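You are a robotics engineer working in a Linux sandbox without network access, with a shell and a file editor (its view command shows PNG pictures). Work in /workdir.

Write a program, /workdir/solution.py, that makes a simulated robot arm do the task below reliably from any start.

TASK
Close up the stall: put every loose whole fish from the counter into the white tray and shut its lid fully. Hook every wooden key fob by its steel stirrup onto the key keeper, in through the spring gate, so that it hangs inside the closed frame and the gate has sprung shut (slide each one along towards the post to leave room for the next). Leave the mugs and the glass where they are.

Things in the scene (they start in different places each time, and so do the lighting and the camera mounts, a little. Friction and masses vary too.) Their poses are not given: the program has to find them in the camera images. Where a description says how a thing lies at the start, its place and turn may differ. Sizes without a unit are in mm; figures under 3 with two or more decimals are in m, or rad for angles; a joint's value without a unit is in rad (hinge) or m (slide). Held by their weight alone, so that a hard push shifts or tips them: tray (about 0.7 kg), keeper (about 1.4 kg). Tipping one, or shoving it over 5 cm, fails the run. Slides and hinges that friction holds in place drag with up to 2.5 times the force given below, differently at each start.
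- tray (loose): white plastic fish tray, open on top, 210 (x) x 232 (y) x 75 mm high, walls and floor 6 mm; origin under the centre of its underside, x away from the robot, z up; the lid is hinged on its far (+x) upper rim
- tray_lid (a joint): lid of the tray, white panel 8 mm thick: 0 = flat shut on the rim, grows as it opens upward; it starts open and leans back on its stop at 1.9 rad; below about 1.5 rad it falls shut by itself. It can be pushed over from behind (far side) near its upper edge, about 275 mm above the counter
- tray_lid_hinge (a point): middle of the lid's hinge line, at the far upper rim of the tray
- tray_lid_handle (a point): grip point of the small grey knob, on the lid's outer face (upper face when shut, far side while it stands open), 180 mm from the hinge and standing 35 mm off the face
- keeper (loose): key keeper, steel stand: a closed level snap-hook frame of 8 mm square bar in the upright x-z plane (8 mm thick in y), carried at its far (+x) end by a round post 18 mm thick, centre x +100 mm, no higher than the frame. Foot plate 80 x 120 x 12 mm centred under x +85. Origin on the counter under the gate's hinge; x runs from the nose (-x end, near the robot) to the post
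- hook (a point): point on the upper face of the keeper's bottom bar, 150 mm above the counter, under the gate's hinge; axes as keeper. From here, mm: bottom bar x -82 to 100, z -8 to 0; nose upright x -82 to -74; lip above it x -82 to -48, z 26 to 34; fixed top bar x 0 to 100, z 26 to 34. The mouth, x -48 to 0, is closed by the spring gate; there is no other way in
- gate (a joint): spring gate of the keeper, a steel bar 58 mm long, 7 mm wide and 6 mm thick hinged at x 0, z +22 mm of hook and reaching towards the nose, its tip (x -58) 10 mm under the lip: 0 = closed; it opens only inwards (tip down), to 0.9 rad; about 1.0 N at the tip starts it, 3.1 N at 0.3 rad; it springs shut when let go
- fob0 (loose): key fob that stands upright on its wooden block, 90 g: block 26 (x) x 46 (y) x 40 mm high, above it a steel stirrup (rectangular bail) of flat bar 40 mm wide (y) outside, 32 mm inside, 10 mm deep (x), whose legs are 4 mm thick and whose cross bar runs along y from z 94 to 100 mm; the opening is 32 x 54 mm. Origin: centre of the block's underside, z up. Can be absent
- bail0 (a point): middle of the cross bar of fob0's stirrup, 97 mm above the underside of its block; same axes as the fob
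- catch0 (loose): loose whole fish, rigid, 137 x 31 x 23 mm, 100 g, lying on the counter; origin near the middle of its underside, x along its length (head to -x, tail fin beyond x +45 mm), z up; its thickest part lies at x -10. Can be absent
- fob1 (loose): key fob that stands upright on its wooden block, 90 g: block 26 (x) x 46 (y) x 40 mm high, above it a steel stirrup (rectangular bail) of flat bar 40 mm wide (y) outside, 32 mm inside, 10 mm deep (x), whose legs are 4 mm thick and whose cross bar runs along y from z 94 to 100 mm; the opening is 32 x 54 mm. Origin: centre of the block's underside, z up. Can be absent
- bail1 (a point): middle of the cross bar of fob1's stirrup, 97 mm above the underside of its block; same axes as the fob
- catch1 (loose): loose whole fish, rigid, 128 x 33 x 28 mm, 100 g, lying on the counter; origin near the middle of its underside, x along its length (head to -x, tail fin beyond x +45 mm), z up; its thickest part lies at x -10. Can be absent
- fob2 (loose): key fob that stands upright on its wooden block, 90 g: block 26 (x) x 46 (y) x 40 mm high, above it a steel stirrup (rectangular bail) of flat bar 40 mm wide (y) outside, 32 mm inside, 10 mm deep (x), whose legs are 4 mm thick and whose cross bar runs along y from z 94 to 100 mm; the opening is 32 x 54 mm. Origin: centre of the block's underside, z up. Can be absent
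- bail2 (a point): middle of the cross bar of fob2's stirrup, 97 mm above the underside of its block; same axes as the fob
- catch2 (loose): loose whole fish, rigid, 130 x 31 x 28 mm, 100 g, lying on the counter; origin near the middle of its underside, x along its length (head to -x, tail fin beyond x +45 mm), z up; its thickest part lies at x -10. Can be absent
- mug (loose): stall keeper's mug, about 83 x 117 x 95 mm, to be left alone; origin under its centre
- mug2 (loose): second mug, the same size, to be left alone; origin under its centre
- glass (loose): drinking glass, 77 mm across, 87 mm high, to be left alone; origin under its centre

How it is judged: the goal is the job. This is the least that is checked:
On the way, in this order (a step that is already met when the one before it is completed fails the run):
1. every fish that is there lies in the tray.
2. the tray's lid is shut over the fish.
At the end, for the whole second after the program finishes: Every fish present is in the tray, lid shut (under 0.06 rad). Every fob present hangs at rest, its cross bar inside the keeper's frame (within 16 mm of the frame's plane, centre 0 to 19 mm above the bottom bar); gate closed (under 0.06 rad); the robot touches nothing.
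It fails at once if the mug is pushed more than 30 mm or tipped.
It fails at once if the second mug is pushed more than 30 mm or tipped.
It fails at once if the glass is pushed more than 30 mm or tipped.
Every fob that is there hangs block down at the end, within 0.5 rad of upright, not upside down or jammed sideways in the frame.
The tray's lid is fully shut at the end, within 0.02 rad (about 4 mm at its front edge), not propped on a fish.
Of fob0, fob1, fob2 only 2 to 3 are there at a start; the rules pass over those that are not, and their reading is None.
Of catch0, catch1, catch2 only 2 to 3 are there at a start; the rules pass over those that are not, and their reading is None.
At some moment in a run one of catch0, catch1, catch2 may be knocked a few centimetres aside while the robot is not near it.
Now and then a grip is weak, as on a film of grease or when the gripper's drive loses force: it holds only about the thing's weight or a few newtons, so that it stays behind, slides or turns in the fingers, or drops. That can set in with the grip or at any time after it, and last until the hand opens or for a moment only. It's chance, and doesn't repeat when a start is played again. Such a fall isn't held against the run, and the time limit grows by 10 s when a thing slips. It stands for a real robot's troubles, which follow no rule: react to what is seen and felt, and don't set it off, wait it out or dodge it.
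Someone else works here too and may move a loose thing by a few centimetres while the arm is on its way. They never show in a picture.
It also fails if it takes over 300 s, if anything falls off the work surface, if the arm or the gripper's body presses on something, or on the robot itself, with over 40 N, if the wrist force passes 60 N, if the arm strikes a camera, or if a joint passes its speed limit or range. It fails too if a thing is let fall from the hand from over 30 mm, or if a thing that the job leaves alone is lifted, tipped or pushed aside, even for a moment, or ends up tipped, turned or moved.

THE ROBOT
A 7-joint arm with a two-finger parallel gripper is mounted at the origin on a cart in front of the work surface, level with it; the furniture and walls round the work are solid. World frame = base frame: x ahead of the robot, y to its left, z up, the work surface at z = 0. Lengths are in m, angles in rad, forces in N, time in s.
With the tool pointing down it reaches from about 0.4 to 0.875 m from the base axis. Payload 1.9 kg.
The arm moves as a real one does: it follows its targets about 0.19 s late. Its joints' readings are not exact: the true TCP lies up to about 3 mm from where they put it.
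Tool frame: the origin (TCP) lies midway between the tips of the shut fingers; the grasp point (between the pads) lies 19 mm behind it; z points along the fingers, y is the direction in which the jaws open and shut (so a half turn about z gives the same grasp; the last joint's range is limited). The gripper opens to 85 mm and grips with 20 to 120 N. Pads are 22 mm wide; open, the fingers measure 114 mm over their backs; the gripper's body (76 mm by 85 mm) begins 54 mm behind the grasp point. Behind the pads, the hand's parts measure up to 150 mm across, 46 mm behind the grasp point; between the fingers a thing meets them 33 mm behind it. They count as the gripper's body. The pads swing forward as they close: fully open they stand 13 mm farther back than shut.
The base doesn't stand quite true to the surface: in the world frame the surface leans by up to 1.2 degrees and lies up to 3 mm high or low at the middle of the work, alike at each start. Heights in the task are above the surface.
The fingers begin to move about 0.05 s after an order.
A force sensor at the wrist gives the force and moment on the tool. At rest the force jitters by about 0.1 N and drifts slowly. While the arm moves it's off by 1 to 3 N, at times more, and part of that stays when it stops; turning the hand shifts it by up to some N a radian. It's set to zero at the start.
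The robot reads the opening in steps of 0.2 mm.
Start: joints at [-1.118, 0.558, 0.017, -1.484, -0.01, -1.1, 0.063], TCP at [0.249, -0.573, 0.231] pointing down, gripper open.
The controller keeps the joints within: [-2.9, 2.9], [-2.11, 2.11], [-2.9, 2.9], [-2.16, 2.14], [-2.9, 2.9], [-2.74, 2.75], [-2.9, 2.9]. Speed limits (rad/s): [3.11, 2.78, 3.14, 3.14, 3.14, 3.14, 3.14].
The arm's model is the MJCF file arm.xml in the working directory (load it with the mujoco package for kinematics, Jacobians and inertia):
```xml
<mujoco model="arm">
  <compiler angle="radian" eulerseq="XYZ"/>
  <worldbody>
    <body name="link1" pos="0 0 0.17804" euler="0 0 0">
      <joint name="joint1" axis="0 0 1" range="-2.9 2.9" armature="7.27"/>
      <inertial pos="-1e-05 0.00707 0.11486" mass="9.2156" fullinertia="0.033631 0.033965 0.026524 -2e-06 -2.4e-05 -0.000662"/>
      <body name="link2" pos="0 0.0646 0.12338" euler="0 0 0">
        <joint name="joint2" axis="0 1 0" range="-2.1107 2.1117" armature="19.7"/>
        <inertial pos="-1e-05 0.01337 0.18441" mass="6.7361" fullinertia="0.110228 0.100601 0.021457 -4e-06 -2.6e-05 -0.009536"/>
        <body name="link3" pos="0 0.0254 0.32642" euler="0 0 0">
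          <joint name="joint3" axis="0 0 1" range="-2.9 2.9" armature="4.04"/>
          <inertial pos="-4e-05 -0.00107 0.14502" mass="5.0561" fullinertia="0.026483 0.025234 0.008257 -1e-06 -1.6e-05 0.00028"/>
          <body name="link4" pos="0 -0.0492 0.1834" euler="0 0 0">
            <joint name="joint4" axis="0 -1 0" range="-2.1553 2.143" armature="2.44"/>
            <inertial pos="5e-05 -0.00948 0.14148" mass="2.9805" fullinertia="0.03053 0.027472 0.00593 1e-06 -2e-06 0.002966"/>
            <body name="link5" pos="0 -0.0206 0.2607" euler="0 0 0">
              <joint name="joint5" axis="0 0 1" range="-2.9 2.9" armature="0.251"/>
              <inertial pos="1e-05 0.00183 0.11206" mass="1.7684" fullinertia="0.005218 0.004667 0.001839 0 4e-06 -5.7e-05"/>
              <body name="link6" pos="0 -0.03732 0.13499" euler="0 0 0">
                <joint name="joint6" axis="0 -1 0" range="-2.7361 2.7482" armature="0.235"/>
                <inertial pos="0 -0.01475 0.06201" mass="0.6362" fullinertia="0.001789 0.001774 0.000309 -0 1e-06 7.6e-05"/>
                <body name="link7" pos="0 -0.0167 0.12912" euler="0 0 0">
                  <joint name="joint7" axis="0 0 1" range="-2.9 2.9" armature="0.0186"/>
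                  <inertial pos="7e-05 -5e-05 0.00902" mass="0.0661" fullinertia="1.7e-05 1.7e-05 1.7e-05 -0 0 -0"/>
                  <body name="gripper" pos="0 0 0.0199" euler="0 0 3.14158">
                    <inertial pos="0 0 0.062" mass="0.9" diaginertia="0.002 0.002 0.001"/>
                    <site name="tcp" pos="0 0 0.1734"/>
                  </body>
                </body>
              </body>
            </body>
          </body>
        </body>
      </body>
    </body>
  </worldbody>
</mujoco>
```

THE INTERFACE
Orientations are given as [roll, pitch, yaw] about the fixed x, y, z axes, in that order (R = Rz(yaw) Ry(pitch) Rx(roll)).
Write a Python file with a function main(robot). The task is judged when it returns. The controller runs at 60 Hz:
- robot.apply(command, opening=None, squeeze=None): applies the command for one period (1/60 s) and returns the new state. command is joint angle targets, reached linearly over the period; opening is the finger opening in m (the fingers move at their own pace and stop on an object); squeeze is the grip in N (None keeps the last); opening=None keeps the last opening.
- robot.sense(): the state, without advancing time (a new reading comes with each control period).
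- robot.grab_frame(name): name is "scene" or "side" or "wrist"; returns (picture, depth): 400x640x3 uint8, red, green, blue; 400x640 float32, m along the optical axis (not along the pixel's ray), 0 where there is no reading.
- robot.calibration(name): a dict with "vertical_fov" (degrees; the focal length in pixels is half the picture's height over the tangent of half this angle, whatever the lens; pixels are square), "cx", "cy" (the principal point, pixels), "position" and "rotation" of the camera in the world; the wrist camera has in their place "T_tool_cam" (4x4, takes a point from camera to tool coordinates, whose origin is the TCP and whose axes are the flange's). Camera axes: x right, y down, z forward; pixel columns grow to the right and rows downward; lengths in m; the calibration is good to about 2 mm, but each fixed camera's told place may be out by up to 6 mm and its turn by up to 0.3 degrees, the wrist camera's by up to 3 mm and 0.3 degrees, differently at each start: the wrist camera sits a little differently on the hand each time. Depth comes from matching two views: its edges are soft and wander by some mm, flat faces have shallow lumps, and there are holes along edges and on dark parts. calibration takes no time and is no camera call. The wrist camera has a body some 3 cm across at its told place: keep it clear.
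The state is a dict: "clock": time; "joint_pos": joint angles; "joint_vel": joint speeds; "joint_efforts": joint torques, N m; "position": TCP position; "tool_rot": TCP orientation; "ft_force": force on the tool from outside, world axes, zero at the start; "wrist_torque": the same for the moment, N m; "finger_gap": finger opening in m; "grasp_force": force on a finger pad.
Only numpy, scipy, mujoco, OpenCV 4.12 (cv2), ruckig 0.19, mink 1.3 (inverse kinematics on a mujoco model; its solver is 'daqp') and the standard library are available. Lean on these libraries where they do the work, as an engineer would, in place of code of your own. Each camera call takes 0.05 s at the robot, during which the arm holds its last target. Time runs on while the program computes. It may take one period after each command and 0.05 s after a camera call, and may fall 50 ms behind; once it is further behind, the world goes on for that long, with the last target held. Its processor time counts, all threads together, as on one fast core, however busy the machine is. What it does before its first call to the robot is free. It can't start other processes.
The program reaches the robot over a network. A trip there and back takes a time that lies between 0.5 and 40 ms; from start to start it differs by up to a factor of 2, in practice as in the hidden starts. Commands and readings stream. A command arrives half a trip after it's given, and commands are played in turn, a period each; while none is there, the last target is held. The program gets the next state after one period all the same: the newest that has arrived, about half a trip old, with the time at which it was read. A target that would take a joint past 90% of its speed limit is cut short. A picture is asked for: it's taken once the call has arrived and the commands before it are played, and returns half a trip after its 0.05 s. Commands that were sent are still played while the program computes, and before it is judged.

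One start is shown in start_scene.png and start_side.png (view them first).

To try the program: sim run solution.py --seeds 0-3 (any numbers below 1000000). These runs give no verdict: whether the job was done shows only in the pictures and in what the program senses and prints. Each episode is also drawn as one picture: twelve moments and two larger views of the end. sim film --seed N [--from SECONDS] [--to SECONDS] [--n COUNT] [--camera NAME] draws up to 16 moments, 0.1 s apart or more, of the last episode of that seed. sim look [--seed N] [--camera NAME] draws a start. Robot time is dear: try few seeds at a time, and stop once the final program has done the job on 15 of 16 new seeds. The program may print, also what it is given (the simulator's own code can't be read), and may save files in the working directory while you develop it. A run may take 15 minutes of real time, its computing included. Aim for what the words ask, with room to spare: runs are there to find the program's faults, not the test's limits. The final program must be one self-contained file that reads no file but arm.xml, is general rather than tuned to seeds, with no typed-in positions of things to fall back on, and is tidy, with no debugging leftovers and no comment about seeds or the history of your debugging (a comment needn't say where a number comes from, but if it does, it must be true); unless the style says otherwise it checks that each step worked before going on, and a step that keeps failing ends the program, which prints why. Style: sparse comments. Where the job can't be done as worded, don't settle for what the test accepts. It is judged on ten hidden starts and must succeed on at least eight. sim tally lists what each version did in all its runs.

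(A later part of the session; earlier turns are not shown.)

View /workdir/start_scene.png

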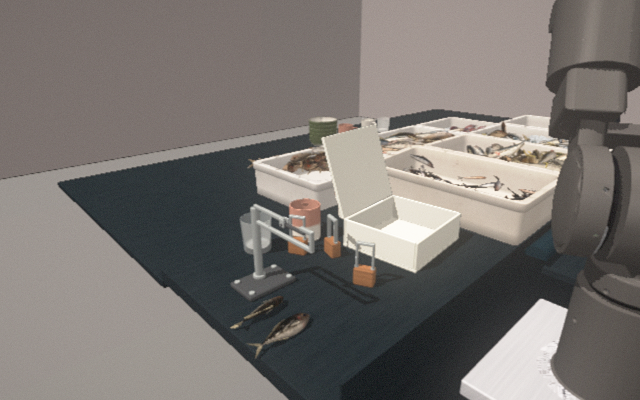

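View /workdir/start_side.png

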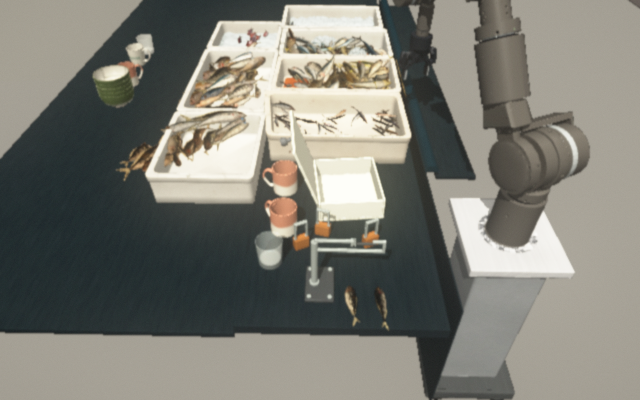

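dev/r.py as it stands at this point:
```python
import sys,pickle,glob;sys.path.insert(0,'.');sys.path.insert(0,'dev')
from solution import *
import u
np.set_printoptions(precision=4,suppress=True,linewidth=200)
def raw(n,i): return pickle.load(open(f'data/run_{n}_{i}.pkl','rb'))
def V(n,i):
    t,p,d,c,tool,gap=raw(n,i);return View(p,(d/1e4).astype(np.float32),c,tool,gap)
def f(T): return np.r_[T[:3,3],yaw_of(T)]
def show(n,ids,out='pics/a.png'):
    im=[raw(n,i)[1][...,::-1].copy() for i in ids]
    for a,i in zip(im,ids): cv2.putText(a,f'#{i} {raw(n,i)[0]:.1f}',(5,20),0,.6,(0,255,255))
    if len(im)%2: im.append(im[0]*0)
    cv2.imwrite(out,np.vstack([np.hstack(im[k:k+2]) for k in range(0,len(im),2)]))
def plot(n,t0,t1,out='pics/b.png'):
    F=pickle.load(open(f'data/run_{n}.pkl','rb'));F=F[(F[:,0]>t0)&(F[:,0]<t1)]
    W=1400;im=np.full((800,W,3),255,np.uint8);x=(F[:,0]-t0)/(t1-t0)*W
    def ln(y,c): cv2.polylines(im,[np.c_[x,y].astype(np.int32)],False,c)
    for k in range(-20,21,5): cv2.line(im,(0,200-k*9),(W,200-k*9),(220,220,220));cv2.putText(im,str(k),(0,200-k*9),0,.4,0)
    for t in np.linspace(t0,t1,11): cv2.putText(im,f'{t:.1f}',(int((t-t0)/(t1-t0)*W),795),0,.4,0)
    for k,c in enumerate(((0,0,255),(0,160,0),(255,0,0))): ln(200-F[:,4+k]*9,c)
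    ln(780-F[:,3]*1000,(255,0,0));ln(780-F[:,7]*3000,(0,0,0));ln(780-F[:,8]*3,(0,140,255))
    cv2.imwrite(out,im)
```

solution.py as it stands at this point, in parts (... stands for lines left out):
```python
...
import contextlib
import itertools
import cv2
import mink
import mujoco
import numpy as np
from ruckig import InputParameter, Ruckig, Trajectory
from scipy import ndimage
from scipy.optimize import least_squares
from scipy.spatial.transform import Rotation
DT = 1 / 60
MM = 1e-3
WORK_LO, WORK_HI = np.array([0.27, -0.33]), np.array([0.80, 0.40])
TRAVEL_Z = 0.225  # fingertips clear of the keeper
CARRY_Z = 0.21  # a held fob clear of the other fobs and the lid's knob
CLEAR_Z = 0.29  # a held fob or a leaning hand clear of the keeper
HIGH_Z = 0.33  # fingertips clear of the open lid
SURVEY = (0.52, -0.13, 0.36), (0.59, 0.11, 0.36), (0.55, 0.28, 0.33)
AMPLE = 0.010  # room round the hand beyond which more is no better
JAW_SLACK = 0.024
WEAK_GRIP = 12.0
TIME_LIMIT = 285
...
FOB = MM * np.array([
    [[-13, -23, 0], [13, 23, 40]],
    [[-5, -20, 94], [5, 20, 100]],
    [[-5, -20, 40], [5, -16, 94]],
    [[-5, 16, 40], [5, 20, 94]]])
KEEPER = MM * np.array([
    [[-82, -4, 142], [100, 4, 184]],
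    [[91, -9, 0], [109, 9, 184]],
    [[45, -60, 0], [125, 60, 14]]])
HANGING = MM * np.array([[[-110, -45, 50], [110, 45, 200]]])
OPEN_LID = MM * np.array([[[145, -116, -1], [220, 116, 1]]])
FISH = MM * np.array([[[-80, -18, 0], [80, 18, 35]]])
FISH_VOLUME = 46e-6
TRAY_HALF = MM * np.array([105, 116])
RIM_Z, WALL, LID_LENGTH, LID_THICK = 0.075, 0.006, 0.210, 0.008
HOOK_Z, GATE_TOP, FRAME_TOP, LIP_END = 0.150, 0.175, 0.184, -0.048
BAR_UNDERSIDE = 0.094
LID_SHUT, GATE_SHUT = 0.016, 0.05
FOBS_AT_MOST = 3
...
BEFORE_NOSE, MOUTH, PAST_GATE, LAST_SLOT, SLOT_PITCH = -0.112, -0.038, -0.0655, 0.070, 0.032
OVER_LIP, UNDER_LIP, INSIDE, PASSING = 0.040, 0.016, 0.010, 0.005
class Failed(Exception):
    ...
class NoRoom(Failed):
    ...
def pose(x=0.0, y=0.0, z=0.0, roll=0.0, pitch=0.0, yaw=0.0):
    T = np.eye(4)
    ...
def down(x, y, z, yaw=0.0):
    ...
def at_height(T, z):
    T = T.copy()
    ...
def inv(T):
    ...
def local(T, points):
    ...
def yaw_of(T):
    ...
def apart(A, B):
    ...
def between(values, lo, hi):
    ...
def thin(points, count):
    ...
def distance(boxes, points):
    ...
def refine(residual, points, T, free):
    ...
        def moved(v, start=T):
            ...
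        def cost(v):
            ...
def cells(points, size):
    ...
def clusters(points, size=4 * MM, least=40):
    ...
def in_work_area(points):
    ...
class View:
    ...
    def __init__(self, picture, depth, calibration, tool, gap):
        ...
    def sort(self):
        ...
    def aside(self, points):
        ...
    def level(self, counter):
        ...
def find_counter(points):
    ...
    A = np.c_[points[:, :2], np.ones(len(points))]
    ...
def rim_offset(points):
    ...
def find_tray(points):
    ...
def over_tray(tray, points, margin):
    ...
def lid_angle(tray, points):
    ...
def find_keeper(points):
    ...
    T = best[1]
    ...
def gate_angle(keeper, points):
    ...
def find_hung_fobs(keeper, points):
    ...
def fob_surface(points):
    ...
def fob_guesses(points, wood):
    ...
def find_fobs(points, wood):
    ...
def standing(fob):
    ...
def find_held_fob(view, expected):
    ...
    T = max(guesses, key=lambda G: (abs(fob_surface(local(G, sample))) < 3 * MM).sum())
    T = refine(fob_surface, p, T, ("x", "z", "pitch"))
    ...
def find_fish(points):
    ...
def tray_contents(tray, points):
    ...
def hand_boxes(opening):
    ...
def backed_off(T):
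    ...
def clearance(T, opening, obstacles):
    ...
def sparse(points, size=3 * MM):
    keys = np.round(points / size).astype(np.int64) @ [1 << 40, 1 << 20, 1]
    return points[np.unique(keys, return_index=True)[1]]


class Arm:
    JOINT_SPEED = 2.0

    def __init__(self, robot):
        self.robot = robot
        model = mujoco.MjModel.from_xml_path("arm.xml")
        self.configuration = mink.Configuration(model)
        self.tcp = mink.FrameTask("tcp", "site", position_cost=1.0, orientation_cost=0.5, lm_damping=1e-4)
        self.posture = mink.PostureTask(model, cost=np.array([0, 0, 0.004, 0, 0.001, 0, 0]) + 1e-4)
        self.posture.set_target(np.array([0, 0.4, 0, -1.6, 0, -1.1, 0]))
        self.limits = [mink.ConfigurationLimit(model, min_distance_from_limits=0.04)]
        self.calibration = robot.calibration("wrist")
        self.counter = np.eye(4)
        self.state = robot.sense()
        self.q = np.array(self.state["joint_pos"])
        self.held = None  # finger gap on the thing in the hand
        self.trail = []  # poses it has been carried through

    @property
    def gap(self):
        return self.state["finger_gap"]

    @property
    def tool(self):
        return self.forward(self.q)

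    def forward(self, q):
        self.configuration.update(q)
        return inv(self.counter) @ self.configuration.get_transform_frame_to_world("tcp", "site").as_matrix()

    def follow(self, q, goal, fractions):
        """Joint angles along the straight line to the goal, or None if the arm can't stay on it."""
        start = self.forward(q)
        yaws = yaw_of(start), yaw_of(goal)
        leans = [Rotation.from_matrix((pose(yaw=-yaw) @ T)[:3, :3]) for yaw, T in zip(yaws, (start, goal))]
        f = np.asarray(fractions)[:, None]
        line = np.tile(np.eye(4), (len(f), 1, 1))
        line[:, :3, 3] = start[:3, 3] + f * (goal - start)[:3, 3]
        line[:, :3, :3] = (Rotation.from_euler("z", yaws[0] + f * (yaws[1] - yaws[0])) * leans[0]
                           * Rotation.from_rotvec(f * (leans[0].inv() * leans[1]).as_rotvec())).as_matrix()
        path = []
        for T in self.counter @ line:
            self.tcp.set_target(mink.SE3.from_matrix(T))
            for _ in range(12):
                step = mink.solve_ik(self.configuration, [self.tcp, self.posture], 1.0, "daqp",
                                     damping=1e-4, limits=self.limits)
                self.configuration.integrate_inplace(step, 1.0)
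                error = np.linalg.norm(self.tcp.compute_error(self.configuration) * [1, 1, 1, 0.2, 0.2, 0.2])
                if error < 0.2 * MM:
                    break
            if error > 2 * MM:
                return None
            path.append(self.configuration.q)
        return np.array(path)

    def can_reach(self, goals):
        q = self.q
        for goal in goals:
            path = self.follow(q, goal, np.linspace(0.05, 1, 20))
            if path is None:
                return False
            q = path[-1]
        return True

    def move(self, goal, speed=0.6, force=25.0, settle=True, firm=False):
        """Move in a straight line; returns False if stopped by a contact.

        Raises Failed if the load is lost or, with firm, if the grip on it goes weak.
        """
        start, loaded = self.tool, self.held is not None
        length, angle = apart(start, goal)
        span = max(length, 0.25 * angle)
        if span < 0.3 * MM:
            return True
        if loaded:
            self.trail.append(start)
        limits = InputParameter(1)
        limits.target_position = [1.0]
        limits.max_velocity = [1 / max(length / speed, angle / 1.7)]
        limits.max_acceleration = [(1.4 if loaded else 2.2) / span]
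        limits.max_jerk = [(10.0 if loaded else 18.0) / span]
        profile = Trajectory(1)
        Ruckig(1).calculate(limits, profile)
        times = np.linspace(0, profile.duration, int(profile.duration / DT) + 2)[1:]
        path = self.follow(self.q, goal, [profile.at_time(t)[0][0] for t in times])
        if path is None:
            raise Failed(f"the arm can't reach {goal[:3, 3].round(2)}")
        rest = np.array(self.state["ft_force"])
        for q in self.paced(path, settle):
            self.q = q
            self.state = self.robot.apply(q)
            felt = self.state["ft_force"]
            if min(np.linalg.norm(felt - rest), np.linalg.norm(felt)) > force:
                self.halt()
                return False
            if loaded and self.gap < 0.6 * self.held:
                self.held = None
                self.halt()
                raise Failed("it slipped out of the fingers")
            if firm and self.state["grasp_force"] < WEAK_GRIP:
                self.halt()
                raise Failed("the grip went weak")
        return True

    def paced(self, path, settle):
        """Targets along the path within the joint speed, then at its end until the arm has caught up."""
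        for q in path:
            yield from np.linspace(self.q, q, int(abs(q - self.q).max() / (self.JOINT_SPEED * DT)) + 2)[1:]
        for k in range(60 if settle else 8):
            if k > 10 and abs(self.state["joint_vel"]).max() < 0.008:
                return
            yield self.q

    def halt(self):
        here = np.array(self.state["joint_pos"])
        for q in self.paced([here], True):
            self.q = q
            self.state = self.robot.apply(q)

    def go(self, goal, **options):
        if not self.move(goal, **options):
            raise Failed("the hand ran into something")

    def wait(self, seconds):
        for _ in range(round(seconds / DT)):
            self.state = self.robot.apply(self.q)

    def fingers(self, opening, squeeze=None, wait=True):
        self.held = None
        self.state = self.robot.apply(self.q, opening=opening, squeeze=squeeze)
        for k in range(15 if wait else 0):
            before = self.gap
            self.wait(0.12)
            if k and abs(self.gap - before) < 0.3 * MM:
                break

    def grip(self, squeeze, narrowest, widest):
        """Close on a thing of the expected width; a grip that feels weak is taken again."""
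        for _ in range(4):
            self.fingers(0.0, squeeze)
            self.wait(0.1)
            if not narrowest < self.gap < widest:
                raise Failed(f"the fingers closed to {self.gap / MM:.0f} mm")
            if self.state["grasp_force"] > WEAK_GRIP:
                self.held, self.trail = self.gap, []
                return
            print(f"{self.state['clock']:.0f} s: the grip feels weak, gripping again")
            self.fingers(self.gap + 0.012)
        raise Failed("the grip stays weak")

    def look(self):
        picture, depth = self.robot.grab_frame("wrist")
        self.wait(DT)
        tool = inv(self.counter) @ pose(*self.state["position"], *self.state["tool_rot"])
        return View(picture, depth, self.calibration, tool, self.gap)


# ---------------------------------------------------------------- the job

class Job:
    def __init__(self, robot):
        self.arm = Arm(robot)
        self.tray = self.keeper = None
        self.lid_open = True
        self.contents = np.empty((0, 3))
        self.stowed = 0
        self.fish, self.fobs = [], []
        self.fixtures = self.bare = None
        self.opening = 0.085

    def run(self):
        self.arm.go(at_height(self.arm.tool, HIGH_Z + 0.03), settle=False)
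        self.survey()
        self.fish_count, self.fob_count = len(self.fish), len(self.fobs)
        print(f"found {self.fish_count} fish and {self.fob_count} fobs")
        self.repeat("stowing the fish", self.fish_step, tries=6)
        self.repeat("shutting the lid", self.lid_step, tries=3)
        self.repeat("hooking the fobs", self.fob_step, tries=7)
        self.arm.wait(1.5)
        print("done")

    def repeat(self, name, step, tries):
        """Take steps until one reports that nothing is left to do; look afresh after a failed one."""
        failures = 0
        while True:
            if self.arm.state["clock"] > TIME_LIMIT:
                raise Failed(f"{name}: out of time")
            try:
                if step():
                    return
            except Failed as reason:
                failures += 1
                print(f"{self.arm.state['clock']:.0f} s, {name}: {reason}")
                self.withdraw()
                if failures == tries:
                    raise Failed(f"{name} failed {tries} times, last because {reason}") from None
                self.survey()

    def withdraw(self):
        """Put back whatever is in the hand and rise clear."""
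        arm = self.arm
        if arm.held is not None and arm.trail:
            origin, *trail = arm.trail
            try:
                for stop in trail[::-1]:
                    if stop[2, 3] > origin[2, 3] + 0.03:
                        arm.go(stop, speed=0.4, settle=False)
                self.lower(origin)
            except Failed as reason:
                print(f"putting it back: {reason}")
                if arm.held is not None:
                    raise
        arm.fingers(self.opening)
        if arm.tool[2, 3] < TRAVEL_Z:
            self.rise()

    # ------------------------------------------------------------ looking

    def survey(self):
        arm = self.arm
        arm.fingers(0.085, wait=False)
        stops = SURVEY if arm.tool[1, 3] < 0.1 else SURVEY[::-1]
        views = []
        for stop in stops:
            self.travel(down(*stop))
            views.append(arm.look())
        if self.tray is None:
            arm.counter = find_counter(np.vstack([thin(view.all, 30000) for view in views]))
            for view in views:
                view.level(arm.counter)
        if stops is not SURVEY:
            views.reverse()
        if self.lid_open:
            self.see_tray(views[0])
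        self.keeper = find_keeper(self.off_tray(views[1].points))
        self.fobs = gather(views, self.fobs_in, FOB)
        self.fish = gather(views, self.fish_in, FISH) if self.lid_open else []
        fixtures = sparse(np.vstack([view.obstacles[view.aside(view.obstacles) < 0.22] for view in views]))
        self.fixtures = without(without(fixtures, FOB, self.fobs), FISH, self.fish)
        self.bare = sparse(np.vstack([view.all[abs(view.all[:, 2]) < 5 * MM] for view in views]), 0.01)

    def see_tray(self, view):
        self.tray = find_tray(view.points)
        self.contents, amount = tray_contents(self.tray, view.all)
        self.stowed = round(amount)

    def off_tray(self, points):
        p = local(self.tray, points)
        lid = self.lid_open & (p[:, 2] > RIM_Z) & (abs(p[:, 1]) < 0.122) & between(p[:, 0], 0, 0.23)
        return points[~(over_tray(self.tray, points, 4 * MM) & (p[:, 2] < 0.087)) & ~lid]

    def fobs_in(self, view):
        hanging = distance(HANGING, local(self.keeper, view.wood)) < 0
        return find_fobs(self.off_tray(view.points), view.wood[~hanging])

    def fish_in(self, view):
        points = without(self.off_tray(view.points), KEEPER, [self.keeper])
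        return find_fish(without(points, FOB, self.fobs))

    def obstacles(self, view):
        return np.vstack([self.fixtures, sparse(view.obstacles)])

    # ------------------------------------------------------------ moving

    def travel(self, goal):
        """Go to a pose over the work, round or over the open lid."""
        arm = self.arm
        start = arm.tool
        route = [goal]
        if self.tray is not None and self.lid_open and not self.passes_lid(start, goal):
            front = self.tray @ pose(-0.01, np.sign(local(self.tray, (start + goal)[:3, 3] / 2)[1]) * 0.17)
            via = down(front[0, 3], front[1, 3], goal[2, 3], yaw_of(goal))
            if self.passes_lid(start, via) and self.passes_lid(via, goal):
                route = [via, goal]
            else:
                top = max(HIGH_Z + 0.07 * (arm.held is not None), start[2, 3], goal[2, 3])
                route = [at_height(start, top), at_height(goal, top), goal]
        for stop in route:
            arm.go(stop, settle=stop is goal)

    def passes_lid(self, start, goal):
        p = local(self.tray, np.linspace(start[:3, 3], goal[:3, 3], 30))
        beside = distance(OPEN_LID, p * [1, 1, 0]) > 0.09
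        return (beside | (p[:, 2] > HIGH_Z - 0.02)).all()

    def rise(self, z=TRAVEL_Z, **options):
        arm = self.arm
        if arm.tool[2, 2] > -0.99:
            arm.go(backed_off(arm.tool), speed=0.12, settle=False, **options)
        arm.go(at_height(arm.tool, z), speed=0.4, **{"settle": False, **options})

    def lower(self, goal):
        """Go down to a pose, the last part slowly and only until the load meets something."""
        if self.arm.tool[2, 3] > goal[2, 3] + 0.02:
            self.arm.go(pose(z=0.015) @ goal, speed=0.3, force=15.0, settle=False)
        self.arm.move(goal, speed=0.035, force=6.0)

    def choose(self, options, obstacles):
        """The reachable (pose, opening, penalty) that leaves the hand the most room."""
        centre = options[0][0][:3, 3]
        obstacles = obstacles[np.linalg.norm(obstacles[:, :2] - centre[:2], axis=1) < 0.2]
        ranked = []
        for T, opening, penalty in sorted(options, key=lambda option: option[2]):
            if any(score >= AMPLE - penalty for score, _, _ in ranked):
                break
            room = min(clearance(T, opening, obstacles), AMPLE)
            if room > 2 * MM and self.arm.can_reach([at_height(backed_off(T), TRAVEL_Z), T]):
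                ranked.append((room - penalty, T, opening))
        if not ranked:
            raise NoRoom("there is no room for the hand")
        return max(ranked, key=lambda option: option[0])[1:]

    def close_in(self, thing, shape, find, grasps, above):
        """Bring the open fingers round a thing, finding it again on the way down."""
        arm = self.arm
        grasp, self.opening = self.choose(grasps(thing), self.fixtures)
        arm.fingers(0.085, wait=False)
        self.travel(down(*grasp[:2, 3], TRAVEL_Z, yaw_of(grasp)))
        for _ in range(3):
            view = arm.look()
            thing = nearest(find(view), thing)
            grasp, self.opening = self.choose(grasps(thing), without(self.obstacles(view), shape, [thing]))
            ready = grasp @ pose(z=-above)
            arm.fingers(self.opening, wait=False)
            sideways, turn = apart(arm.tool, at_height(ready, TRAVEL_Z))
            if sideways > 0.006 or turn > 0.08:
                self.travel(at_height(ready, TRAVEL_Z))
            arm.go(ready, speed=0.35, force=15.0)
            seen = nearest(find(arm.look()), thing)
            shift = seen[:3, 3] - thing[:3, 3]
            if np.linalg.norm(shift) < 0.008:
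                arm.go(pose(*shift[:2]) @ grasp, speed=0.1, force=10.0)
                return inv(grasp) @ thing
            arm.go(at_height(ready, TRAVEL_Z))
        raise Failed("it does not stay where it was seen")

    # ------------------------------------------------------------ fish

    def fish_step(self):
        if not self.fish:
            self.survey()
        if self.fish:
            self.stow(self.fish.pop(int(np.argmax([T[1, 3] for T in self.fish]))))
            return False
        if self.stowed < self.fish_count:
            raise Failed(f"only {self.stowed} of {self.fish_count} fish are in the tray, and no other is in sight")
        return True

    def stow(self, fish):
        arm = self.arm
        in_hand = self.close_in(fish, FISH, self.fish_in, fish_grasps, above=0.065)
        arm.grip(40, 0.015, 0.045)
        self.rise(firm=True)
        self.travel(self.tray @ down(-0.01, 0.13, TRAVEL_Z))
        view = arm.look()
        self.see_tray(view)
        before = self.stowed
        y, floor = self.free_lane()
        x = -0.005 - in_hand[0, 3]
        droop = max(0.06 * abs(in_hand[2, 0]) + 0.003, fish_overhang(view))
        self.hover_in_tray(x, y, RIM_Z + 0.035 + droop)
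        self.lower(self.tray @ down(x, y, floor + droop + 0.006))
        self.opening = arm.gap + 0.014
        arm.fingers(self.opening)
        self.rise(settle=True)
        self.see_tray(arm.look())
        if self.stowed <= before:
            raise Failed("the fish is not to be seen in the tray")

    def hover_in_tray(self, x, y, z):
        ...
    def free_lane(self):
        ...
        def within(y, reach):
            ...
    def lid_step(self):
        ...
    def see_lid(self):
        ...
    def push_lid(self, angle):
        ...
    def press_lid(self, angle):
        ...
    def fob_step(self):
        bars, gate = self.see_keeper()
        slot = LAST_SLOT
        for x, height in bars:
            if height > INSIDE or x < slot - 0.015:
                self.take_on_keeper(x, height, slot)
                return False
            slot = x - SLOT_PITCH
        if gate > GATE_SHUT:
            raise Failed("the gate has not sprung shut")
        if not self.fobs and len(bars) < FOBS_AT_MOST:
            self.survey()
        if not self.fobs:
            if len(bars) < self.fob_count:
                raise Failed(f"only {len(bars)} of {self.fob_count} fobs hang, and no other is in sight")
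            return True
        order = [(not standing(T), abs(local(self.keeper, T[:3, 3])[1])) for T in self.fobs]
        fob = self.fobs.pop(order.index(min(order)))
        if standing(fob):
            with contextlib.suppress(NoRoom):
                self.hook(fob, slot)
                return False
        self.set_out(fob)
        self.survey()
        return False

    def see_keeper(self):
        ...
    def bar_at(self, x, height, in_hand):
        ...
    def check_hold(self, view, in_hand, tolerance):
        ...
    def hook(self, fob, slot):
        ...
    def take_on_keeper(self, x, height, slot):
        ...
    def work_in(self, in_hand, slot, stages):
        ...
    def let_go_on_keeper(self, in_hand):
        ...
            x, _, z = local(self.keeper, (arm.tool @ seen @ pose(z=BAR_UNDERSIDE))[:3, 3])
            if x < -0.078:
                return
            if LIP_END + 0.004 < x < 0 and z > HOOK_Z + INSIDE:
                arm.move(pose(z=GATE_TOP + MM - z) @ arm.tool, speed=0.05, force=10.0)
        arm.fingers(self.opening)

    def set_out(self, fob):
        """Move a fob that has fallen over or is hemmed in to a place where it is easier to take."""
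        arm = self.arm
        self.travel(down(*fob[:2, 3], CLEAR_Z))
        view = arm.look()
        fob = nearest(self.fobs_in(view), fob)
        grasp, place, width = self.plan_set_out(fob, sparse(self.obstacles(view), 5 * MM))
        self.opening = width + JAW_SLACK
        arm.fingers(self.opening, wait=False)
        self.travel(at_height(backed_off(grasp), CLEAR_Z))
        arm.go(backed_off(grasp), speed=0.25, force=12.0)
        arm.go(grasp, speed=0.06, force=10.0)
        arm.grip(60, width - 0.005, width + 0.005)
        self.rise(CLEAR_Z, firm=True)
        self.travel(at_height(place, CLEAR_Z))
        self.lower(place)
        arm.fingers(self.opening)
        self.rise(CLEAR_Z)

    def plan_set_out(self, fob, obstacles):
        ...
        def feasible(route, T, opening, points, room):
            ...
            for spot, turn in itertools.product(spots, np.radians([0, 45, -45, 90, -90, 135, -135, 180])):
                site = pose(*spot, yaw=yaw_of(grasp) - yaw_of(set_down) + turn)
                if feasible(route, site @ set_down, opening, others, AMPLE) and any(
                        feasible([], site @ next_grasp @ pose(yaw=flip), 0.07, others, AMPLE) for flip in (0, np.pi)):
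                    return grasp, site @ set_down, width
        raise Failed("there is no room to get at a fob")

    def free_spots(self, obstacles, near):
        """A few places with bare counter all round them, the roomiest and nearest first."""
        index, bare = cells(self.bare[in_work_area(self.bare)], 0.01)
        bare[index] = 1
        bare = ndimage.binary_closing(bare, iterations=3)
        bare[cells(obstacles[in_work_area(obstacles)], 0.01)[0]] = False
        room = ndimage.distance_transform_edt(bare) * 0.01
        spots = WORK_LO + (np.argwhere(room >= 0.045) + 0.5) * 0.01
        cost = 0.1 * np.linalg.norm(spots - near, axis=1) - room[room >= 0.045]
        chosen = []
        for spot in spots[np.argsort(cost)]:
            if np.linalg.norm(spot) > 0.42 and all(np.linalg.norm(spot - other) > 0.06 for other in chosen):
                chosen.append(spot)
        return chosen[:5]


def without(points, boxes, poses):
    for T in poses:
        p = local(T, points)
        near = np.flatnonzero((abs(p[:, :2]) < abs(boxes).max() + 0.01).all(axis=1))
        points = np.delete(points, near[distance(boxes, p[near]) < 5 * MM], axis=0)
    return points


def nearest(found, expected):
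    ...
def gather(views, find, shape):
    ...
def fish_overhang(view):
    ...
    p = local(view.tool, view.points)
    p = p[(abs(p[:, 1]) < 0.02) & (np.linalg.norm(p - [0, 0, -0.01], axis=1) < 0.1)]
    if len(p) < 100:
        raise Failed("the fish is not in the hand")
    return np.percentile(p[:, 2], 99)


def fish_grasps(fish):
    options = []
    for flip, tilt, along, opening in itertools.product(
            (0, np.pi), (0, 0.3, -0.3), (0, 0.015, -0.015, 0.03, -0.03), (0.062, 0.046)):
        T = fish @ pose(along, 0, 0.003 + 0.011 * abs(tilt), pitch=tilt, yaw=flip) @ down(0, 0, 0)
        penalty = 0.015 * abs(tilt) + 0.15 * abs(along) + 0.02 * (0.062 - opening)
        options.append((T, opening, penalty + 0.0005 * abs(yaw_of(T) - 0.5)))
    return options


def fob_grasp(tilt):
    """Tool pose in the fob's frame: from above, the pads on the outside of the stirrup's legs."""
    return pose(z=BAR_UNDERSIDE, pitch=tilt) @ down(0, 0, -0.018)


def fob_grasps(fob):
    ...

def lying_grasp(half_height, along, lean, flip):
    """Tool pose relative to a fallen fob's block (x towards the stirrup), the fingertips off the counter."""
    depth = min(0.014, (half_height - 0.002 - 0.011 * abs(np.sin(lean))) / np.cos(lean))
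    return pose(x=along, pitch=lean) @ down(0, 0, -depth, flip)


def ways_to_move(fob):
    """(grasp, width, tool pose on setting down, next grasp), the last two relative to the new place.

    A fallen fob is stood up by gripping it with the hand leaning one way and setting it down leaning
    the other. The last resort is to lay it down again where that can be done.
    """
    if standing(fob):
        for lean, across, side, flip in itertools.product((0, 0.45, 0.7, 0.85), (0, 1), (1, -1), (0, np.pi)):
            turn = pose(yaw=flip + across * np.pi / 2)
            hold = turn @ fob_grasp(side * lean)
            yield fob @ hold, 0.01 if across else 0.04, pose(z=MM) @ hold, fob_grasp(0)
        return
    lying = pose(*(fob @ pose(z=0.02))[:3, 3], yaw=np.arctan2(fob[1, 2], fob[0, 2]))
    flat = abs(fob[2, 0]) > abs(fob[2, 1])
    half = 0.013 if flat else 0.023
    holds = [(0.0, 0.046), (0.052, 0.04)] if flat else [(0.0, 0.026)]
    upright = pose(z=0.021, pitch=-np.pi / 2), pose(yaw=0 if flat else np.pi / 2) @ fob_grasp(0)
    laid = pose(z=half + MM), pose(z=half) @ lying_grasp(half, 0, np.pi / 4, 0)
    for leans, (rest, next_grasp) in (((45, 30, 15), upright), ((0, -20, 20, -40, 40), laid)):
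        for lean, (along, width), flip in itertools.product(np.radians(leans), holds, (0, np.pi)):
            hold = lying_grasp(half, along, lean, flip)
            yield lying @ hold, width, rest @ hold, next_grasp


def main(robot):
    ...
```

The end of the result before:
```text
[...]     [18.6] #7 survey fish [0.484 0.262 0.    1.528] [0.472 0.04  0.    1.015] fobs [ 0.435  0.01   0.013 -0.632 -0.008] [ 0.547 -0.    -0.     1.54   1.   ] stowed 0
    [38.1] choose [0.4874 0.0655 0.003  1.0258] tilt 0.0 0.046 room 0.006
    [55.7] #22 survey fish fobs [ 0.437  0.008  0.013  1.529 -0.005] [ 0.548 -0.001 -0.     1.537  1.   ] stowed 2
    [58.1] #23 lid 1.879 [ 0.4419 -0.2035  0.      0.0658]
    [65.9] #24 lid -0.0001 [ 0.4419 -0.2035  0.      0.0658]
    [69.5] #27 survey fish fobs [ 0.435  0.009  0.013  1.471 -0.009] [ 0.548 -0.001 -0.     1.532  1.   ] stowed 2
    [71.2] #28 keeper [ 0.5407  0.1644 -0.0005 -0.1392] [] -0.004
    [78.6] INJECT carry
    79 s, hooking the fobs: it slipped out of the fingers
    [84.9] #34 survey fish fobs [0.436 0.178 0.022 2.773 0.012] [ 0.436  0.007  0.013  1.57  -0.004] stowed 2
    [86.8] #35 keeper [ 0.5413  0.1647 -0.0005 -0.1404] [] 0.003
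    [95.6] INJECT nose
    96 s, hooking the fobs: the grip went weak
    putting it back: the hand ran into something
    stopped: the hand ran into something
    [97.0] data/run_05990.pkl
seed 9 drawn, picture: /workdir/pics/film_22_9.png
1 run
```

```bash
cd /workdir; python -c "
import sys;sys.path.insert(0,'dev')
from r import *
show('06958',[15,26]);a=cv2.imread('pics/a.png');show('05990',[6,33,35,36]);cv2.imwrite('pics/a.png',np.vstack([a,cv2.imread('pics/a.png')]));plot('05990',86,98)
"; sim film --seed 9 --from 90 --to 98 --n 12 --camera scene
```

View /workdir/pics/a.png

View /workdir/pics/b.png

```text
picture: /workdir/pics/part_1_9.png
```

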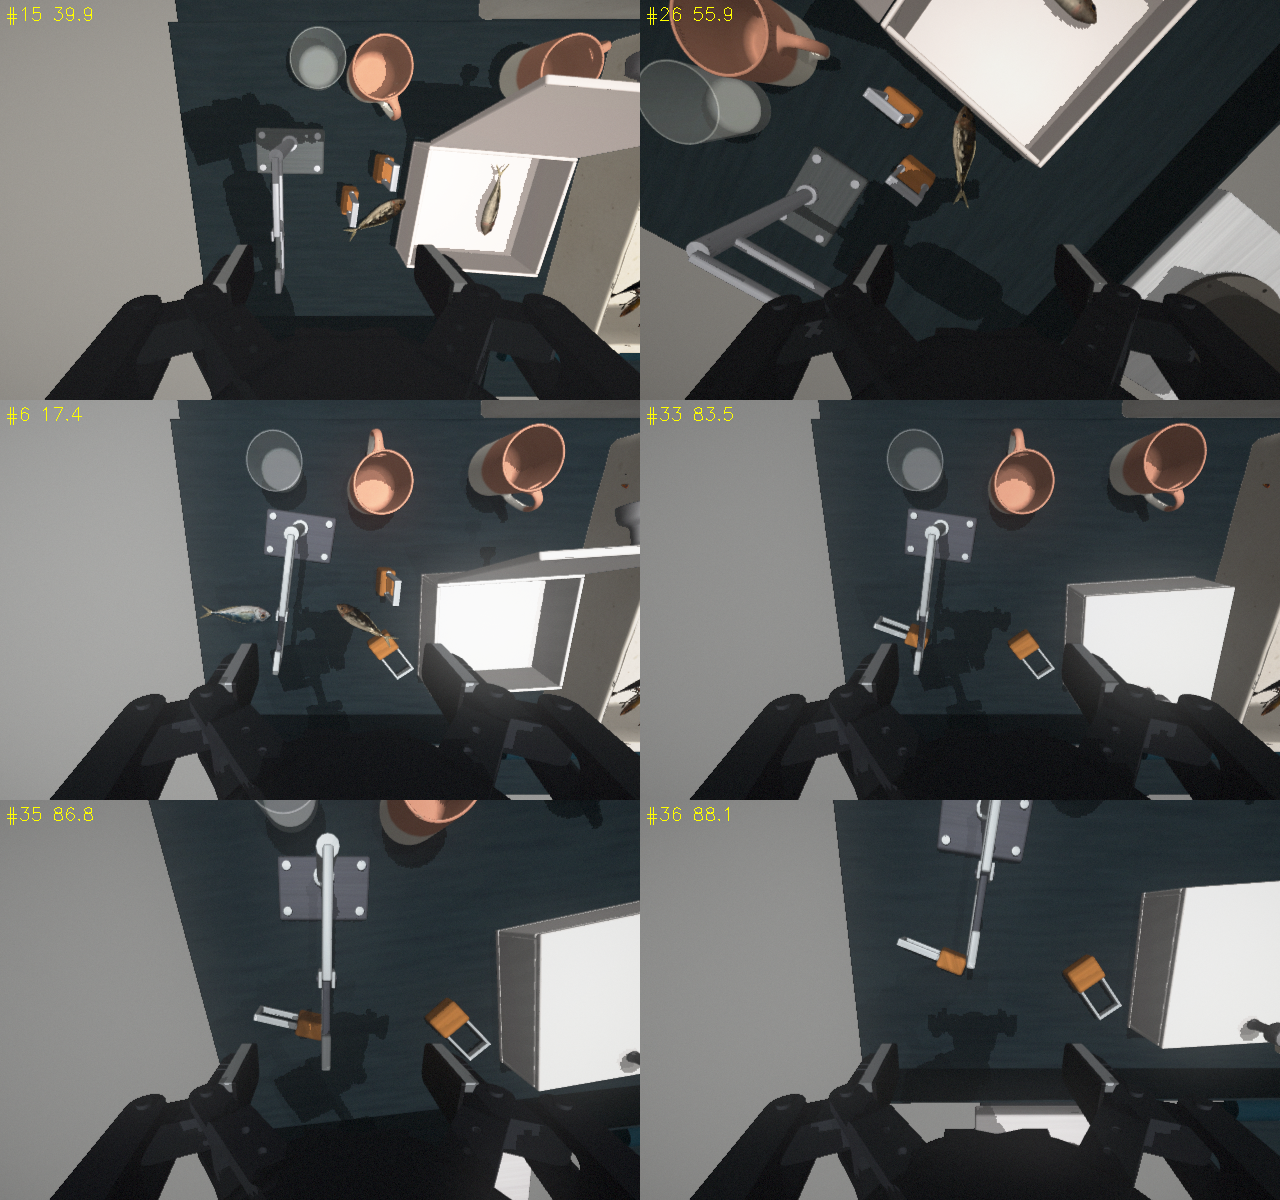

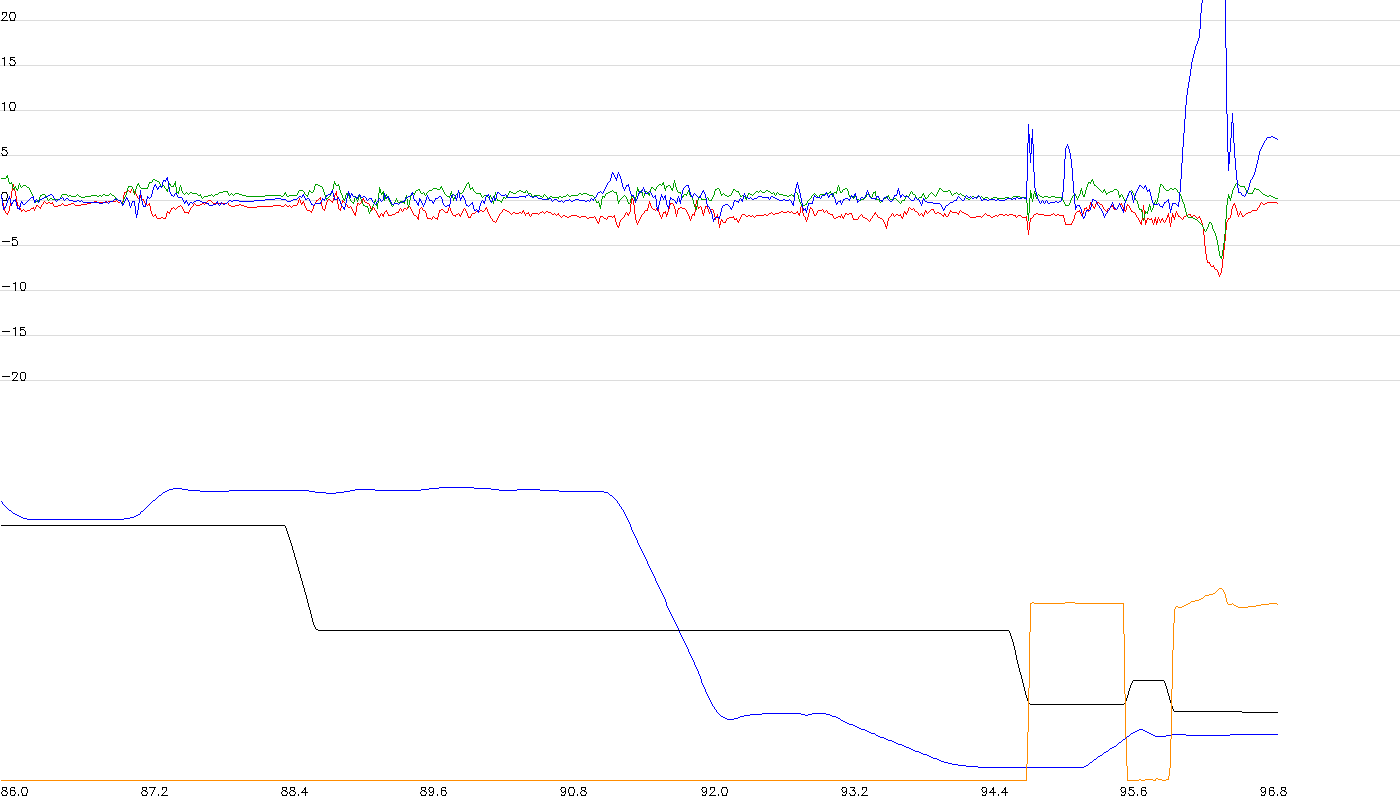

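```bash
cd /workdir; python - <<'E'
s=open('solution.py').read()
def rep(a,b):
    global s
    assert s.count(a)==1,(s.count(a),a);s=s.replace(a,b)
def sub(a,b,new):
    global s
    i=s.index(a);j=s.index(b,i);s=s[:i]+new+s[j:]
sub("    def lower(self","    def choose",'''    def lower(self, goal, slow=0.012):
        """Go down to a pose, the last part slowly and only until the load meets something."""
        way = (self.arm.tool - goal)[:3, 3]
        if np.linalg.norm(way) > slow:
            if not self.arm.move(pose(*way * slow / np.linalg.norm(way)) @ goal, speed=0.25, force=15.0):
                raise Failed("the load met something on the way down")
        self.arm.move(goal, speed=0.025, force=6.0)

''')
rep('''            if not self.arm.move(pose(*way * slow / np.linalg.norm(way)) @ goal, speed=0.25, force=15.0):
                raise Failed("the load met something on the way down")
''','''            self.arm.go(pose(*way * slow / np.linalg.norm(way)) @ goal, speed=0.25, force=15.0)
''')
rep("origin[2, 3] + 0.03:","origin[2, 3] + 0.04:")
rep("self.lower(origin)","self.lower(origin, slow=0.04)")
rep('''            self.stow(self.fish.pop(int(np.argmax([T[1, 3] for T in self.fish]))))
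            return False
''','''            fish = self.fish.pop(int(np.argmax([T[1, 3] for T in self.fish])))
            try:
                self.stow(fish)
            except NoRoom:
                self.make_room(fish)
            return False
''')
rep('''    def stow(self, fish):''','''    def make_room(self, fish):
        """Move a fish that is hemmed in, or else one of the fobs next to it."""
        neighbours = sorted((T for T in self.fobs if apart(T, fish)[0] < 0.13), key=lambda T: apart(T, fish)[0])
        tasks = [(fish, FISH, self.fish_in, ways_to_move_fish)]
        for task in tasks + [(fob, FOB, self.fobs_in, ways_to_move_fob) for fob in neighbours]:
            with contextlib.suppress(NoRoom):
                return self.set_out(*task)
        raise Failed("there is no room to get at a fish")

    def stow(self, fish):''')
rep('''        self.set_out(fob)
        self.survey()
''','''        self.set_out(fob, FOB, self.fobs_in, ways_to_move_fob)
''')
i=s.index("    def set_out(self");j=s.index("def without(")
block=s[i:j];s=s[:i].rstrip()+"\n\n\n"+s[j:]
spots=block[block.index("    def free_spots"):].rstrip()
new='''    def set_out(self, thing, shape, find, ways):
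        """Move a thing that has fallen over or is hemmed in to a place where it is easier to take."""
        arm = self.arm
        self.travel(down(*thing[:2, 3], CLEAR_Z))
        view = arm.look()
        thing = nearest(find(view), thing)
        grasp, place, width = self.plan_set_out(thing, shape, ways, sparse(self.obstacles(view), 5 * MM))
        self.opening = width + JAW_SLACK
        arm.fingers(self.opening, wait=False)
        self.travel(at_height(backed_off(grasp), CLEAR_Z))
        arm.go(backed_off(grasp), speed=0.25, force=12.0)
        arm.go(grasp, speed=0.06, force=10.0)
        arm.grip(50, 0.7 * width - 0.002, width + 0.008)
        self.rise(CLEAR_Z, firm=True)
        self.travel(at_height(place, CLEAR_Z))
        self.lower(place, slow=0.025)
        arm.fingers(self.opening)
        self.rise(CLEAR_Z)
        self.survey()

    def plan_set_out(self, thing, shape, ways, obstacles):
        """(grasp, place, width) of the first way of moving the thing for which there is room and reach."""
        def feasible(route, T, opening, points, room):
            return clearance(T, opening, points) > room and self.arm.can_reach(route + [at_height(T, CLEAR_Z), T])

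        others = without(obstacles, shape, [thing])
        spots = self.free_spots(others, thing[:2, 3])
        for grasp, width, set_down, next_grasp in ways(thing):
            opening = width + JAW_SLACK
            route = [at_height(backed_off(grasp), CLEAR_Z)]
            if not feasible(route, grasp, opening, obstacles, 4 * MM):
                continue
            for spot, turn in itertools.product(spots, np.radians([0, 45, -45, 90, -90, 135, -135, 180])):
                site = pose(*spot, yaw=yaw_of(grasp) - yaw_of(set_down) + turn)
                place = site @ set_down
                if (distance(shape, local(place @ inv(grasp) @ thing, others)).min() > AMPLE
                        and feasible(route, place, opening, others, AMPLE)
                        and any(feasible([], site @ next_grasp @ pose(yaw=flip), 0.07, others, AMPLE)
                                for flip in (0, np.pi))):
                    return grasp, place, width
        raise NoRoom("there is no room to get at it")

'''+spots+"\n\n"
rep("    # ------------------------------------------------------------ fish\n",new+"    # ------------------------------------------------------------ fish\n")
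rep("def ways_to_move(fob):","def ways_to_move_fob(fob):")
sub("def fish_grasps","def fob_grasp(",'''def fish_grasp(along, tilt, flip):
    """Tool pose in the fish's frame: across its body, the fingertips just off the counter."""
    return pose(along, 0, 0.004 + 0.011 * abs(tilt), pitch=tilt, yaw=flip) @ down(0, 0, 0)


def fish_grasps(fish):
    options = []
    for flip, tilt, along, opening in itertools.product(
            (0, np.pi), (0, 0.25, -0.25), (0, 0.015, -0.015, 0.03, -0.03), (0.062, 0.046)):
        T = fish @ fish_grasp(along, tilt, flip)
        penalty = 0.015 * abs(tilt) + 0.15 * abs(along) + 0.02 * (0.062 - opening)
        options.append((T, opening, penalty + 0.0005 * abs(yaw_of(T) - 0.5)))
    return options


def ways_to_move_fish(fish):
    """As ways_to_move_fob: grasps that lean too far to go into the tray."""
    for lean, along, side, flip in itertools.product((0.4, 0.6, 0.8), (0, 0.025, -0.025), (1, -1), (0, np.pi)):
        hold = fish_grasp(along, side * lean, flip)
        yield fish @ hold, 0.028, pose(z=MM) @ hold, fish_grasp(0, 0, 0)


''')
open('solution.py','w').write(s)
E
cat > dev/t3.py <<'E'
import sys,os,time;sys.path.insert(0,'dev')
from r import *
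class R:
  def calibration(s,n):return None
  def sense(s):return dict(joint_pos=[0,.4,0,-1.6,0,-1.1,0])
n='06958';J=Job(R());views=[V(n,i) for i in (17,18,19)];views.sort(key=lambda v:v.tool[1,3])
J.tray=find_tray(views[0].points);J.keeper=find_keeper(J.off_tray(views[1].points));J.fobs=gather(views,J.fobs_in,FOB);J.fish=gather(views,J.fish_in,FISH)
ob=sparse(np.vstack([v.obstacles[v.aside(v.obstacles)<.22] for v in views]),.005)
J.bare=sparse(np.vstack([v.all[abs(v.all[:,2])<.005] for v in views]),.01)
for T,sh,w in [(J.fish[0],FISH,ways_to_move_fish)]+[(F,FOB,ways_to_move_fob) for F in J.fobs]:
  t=time.time()
  try: G,P,w=J.plan_set_out(T,sh,w,ob);print(f(T),f(G),G[2,2],f(P),w,time.time()-t)
  except Failed as e: print(f(T),e)
E
python dev/t3.py
```

```text
[0.4802 0.0032 0.     2.1721] there is no room to get at it
[0.5123 0.0624 0.     1.4847] [0.5123 0.0624 0.076  1.4847] -0.9999999999999999 [0.505  0.285  0.077  1.4847] 0.04 0.03310346603393555
[0.5701 0.0056 0.0001 1.5028] [0.5701 0.0056 0.0761 1.5028] -1.0 [0.705  0.265  0.077  1.5028] 0.04 0.03442811965942383
```

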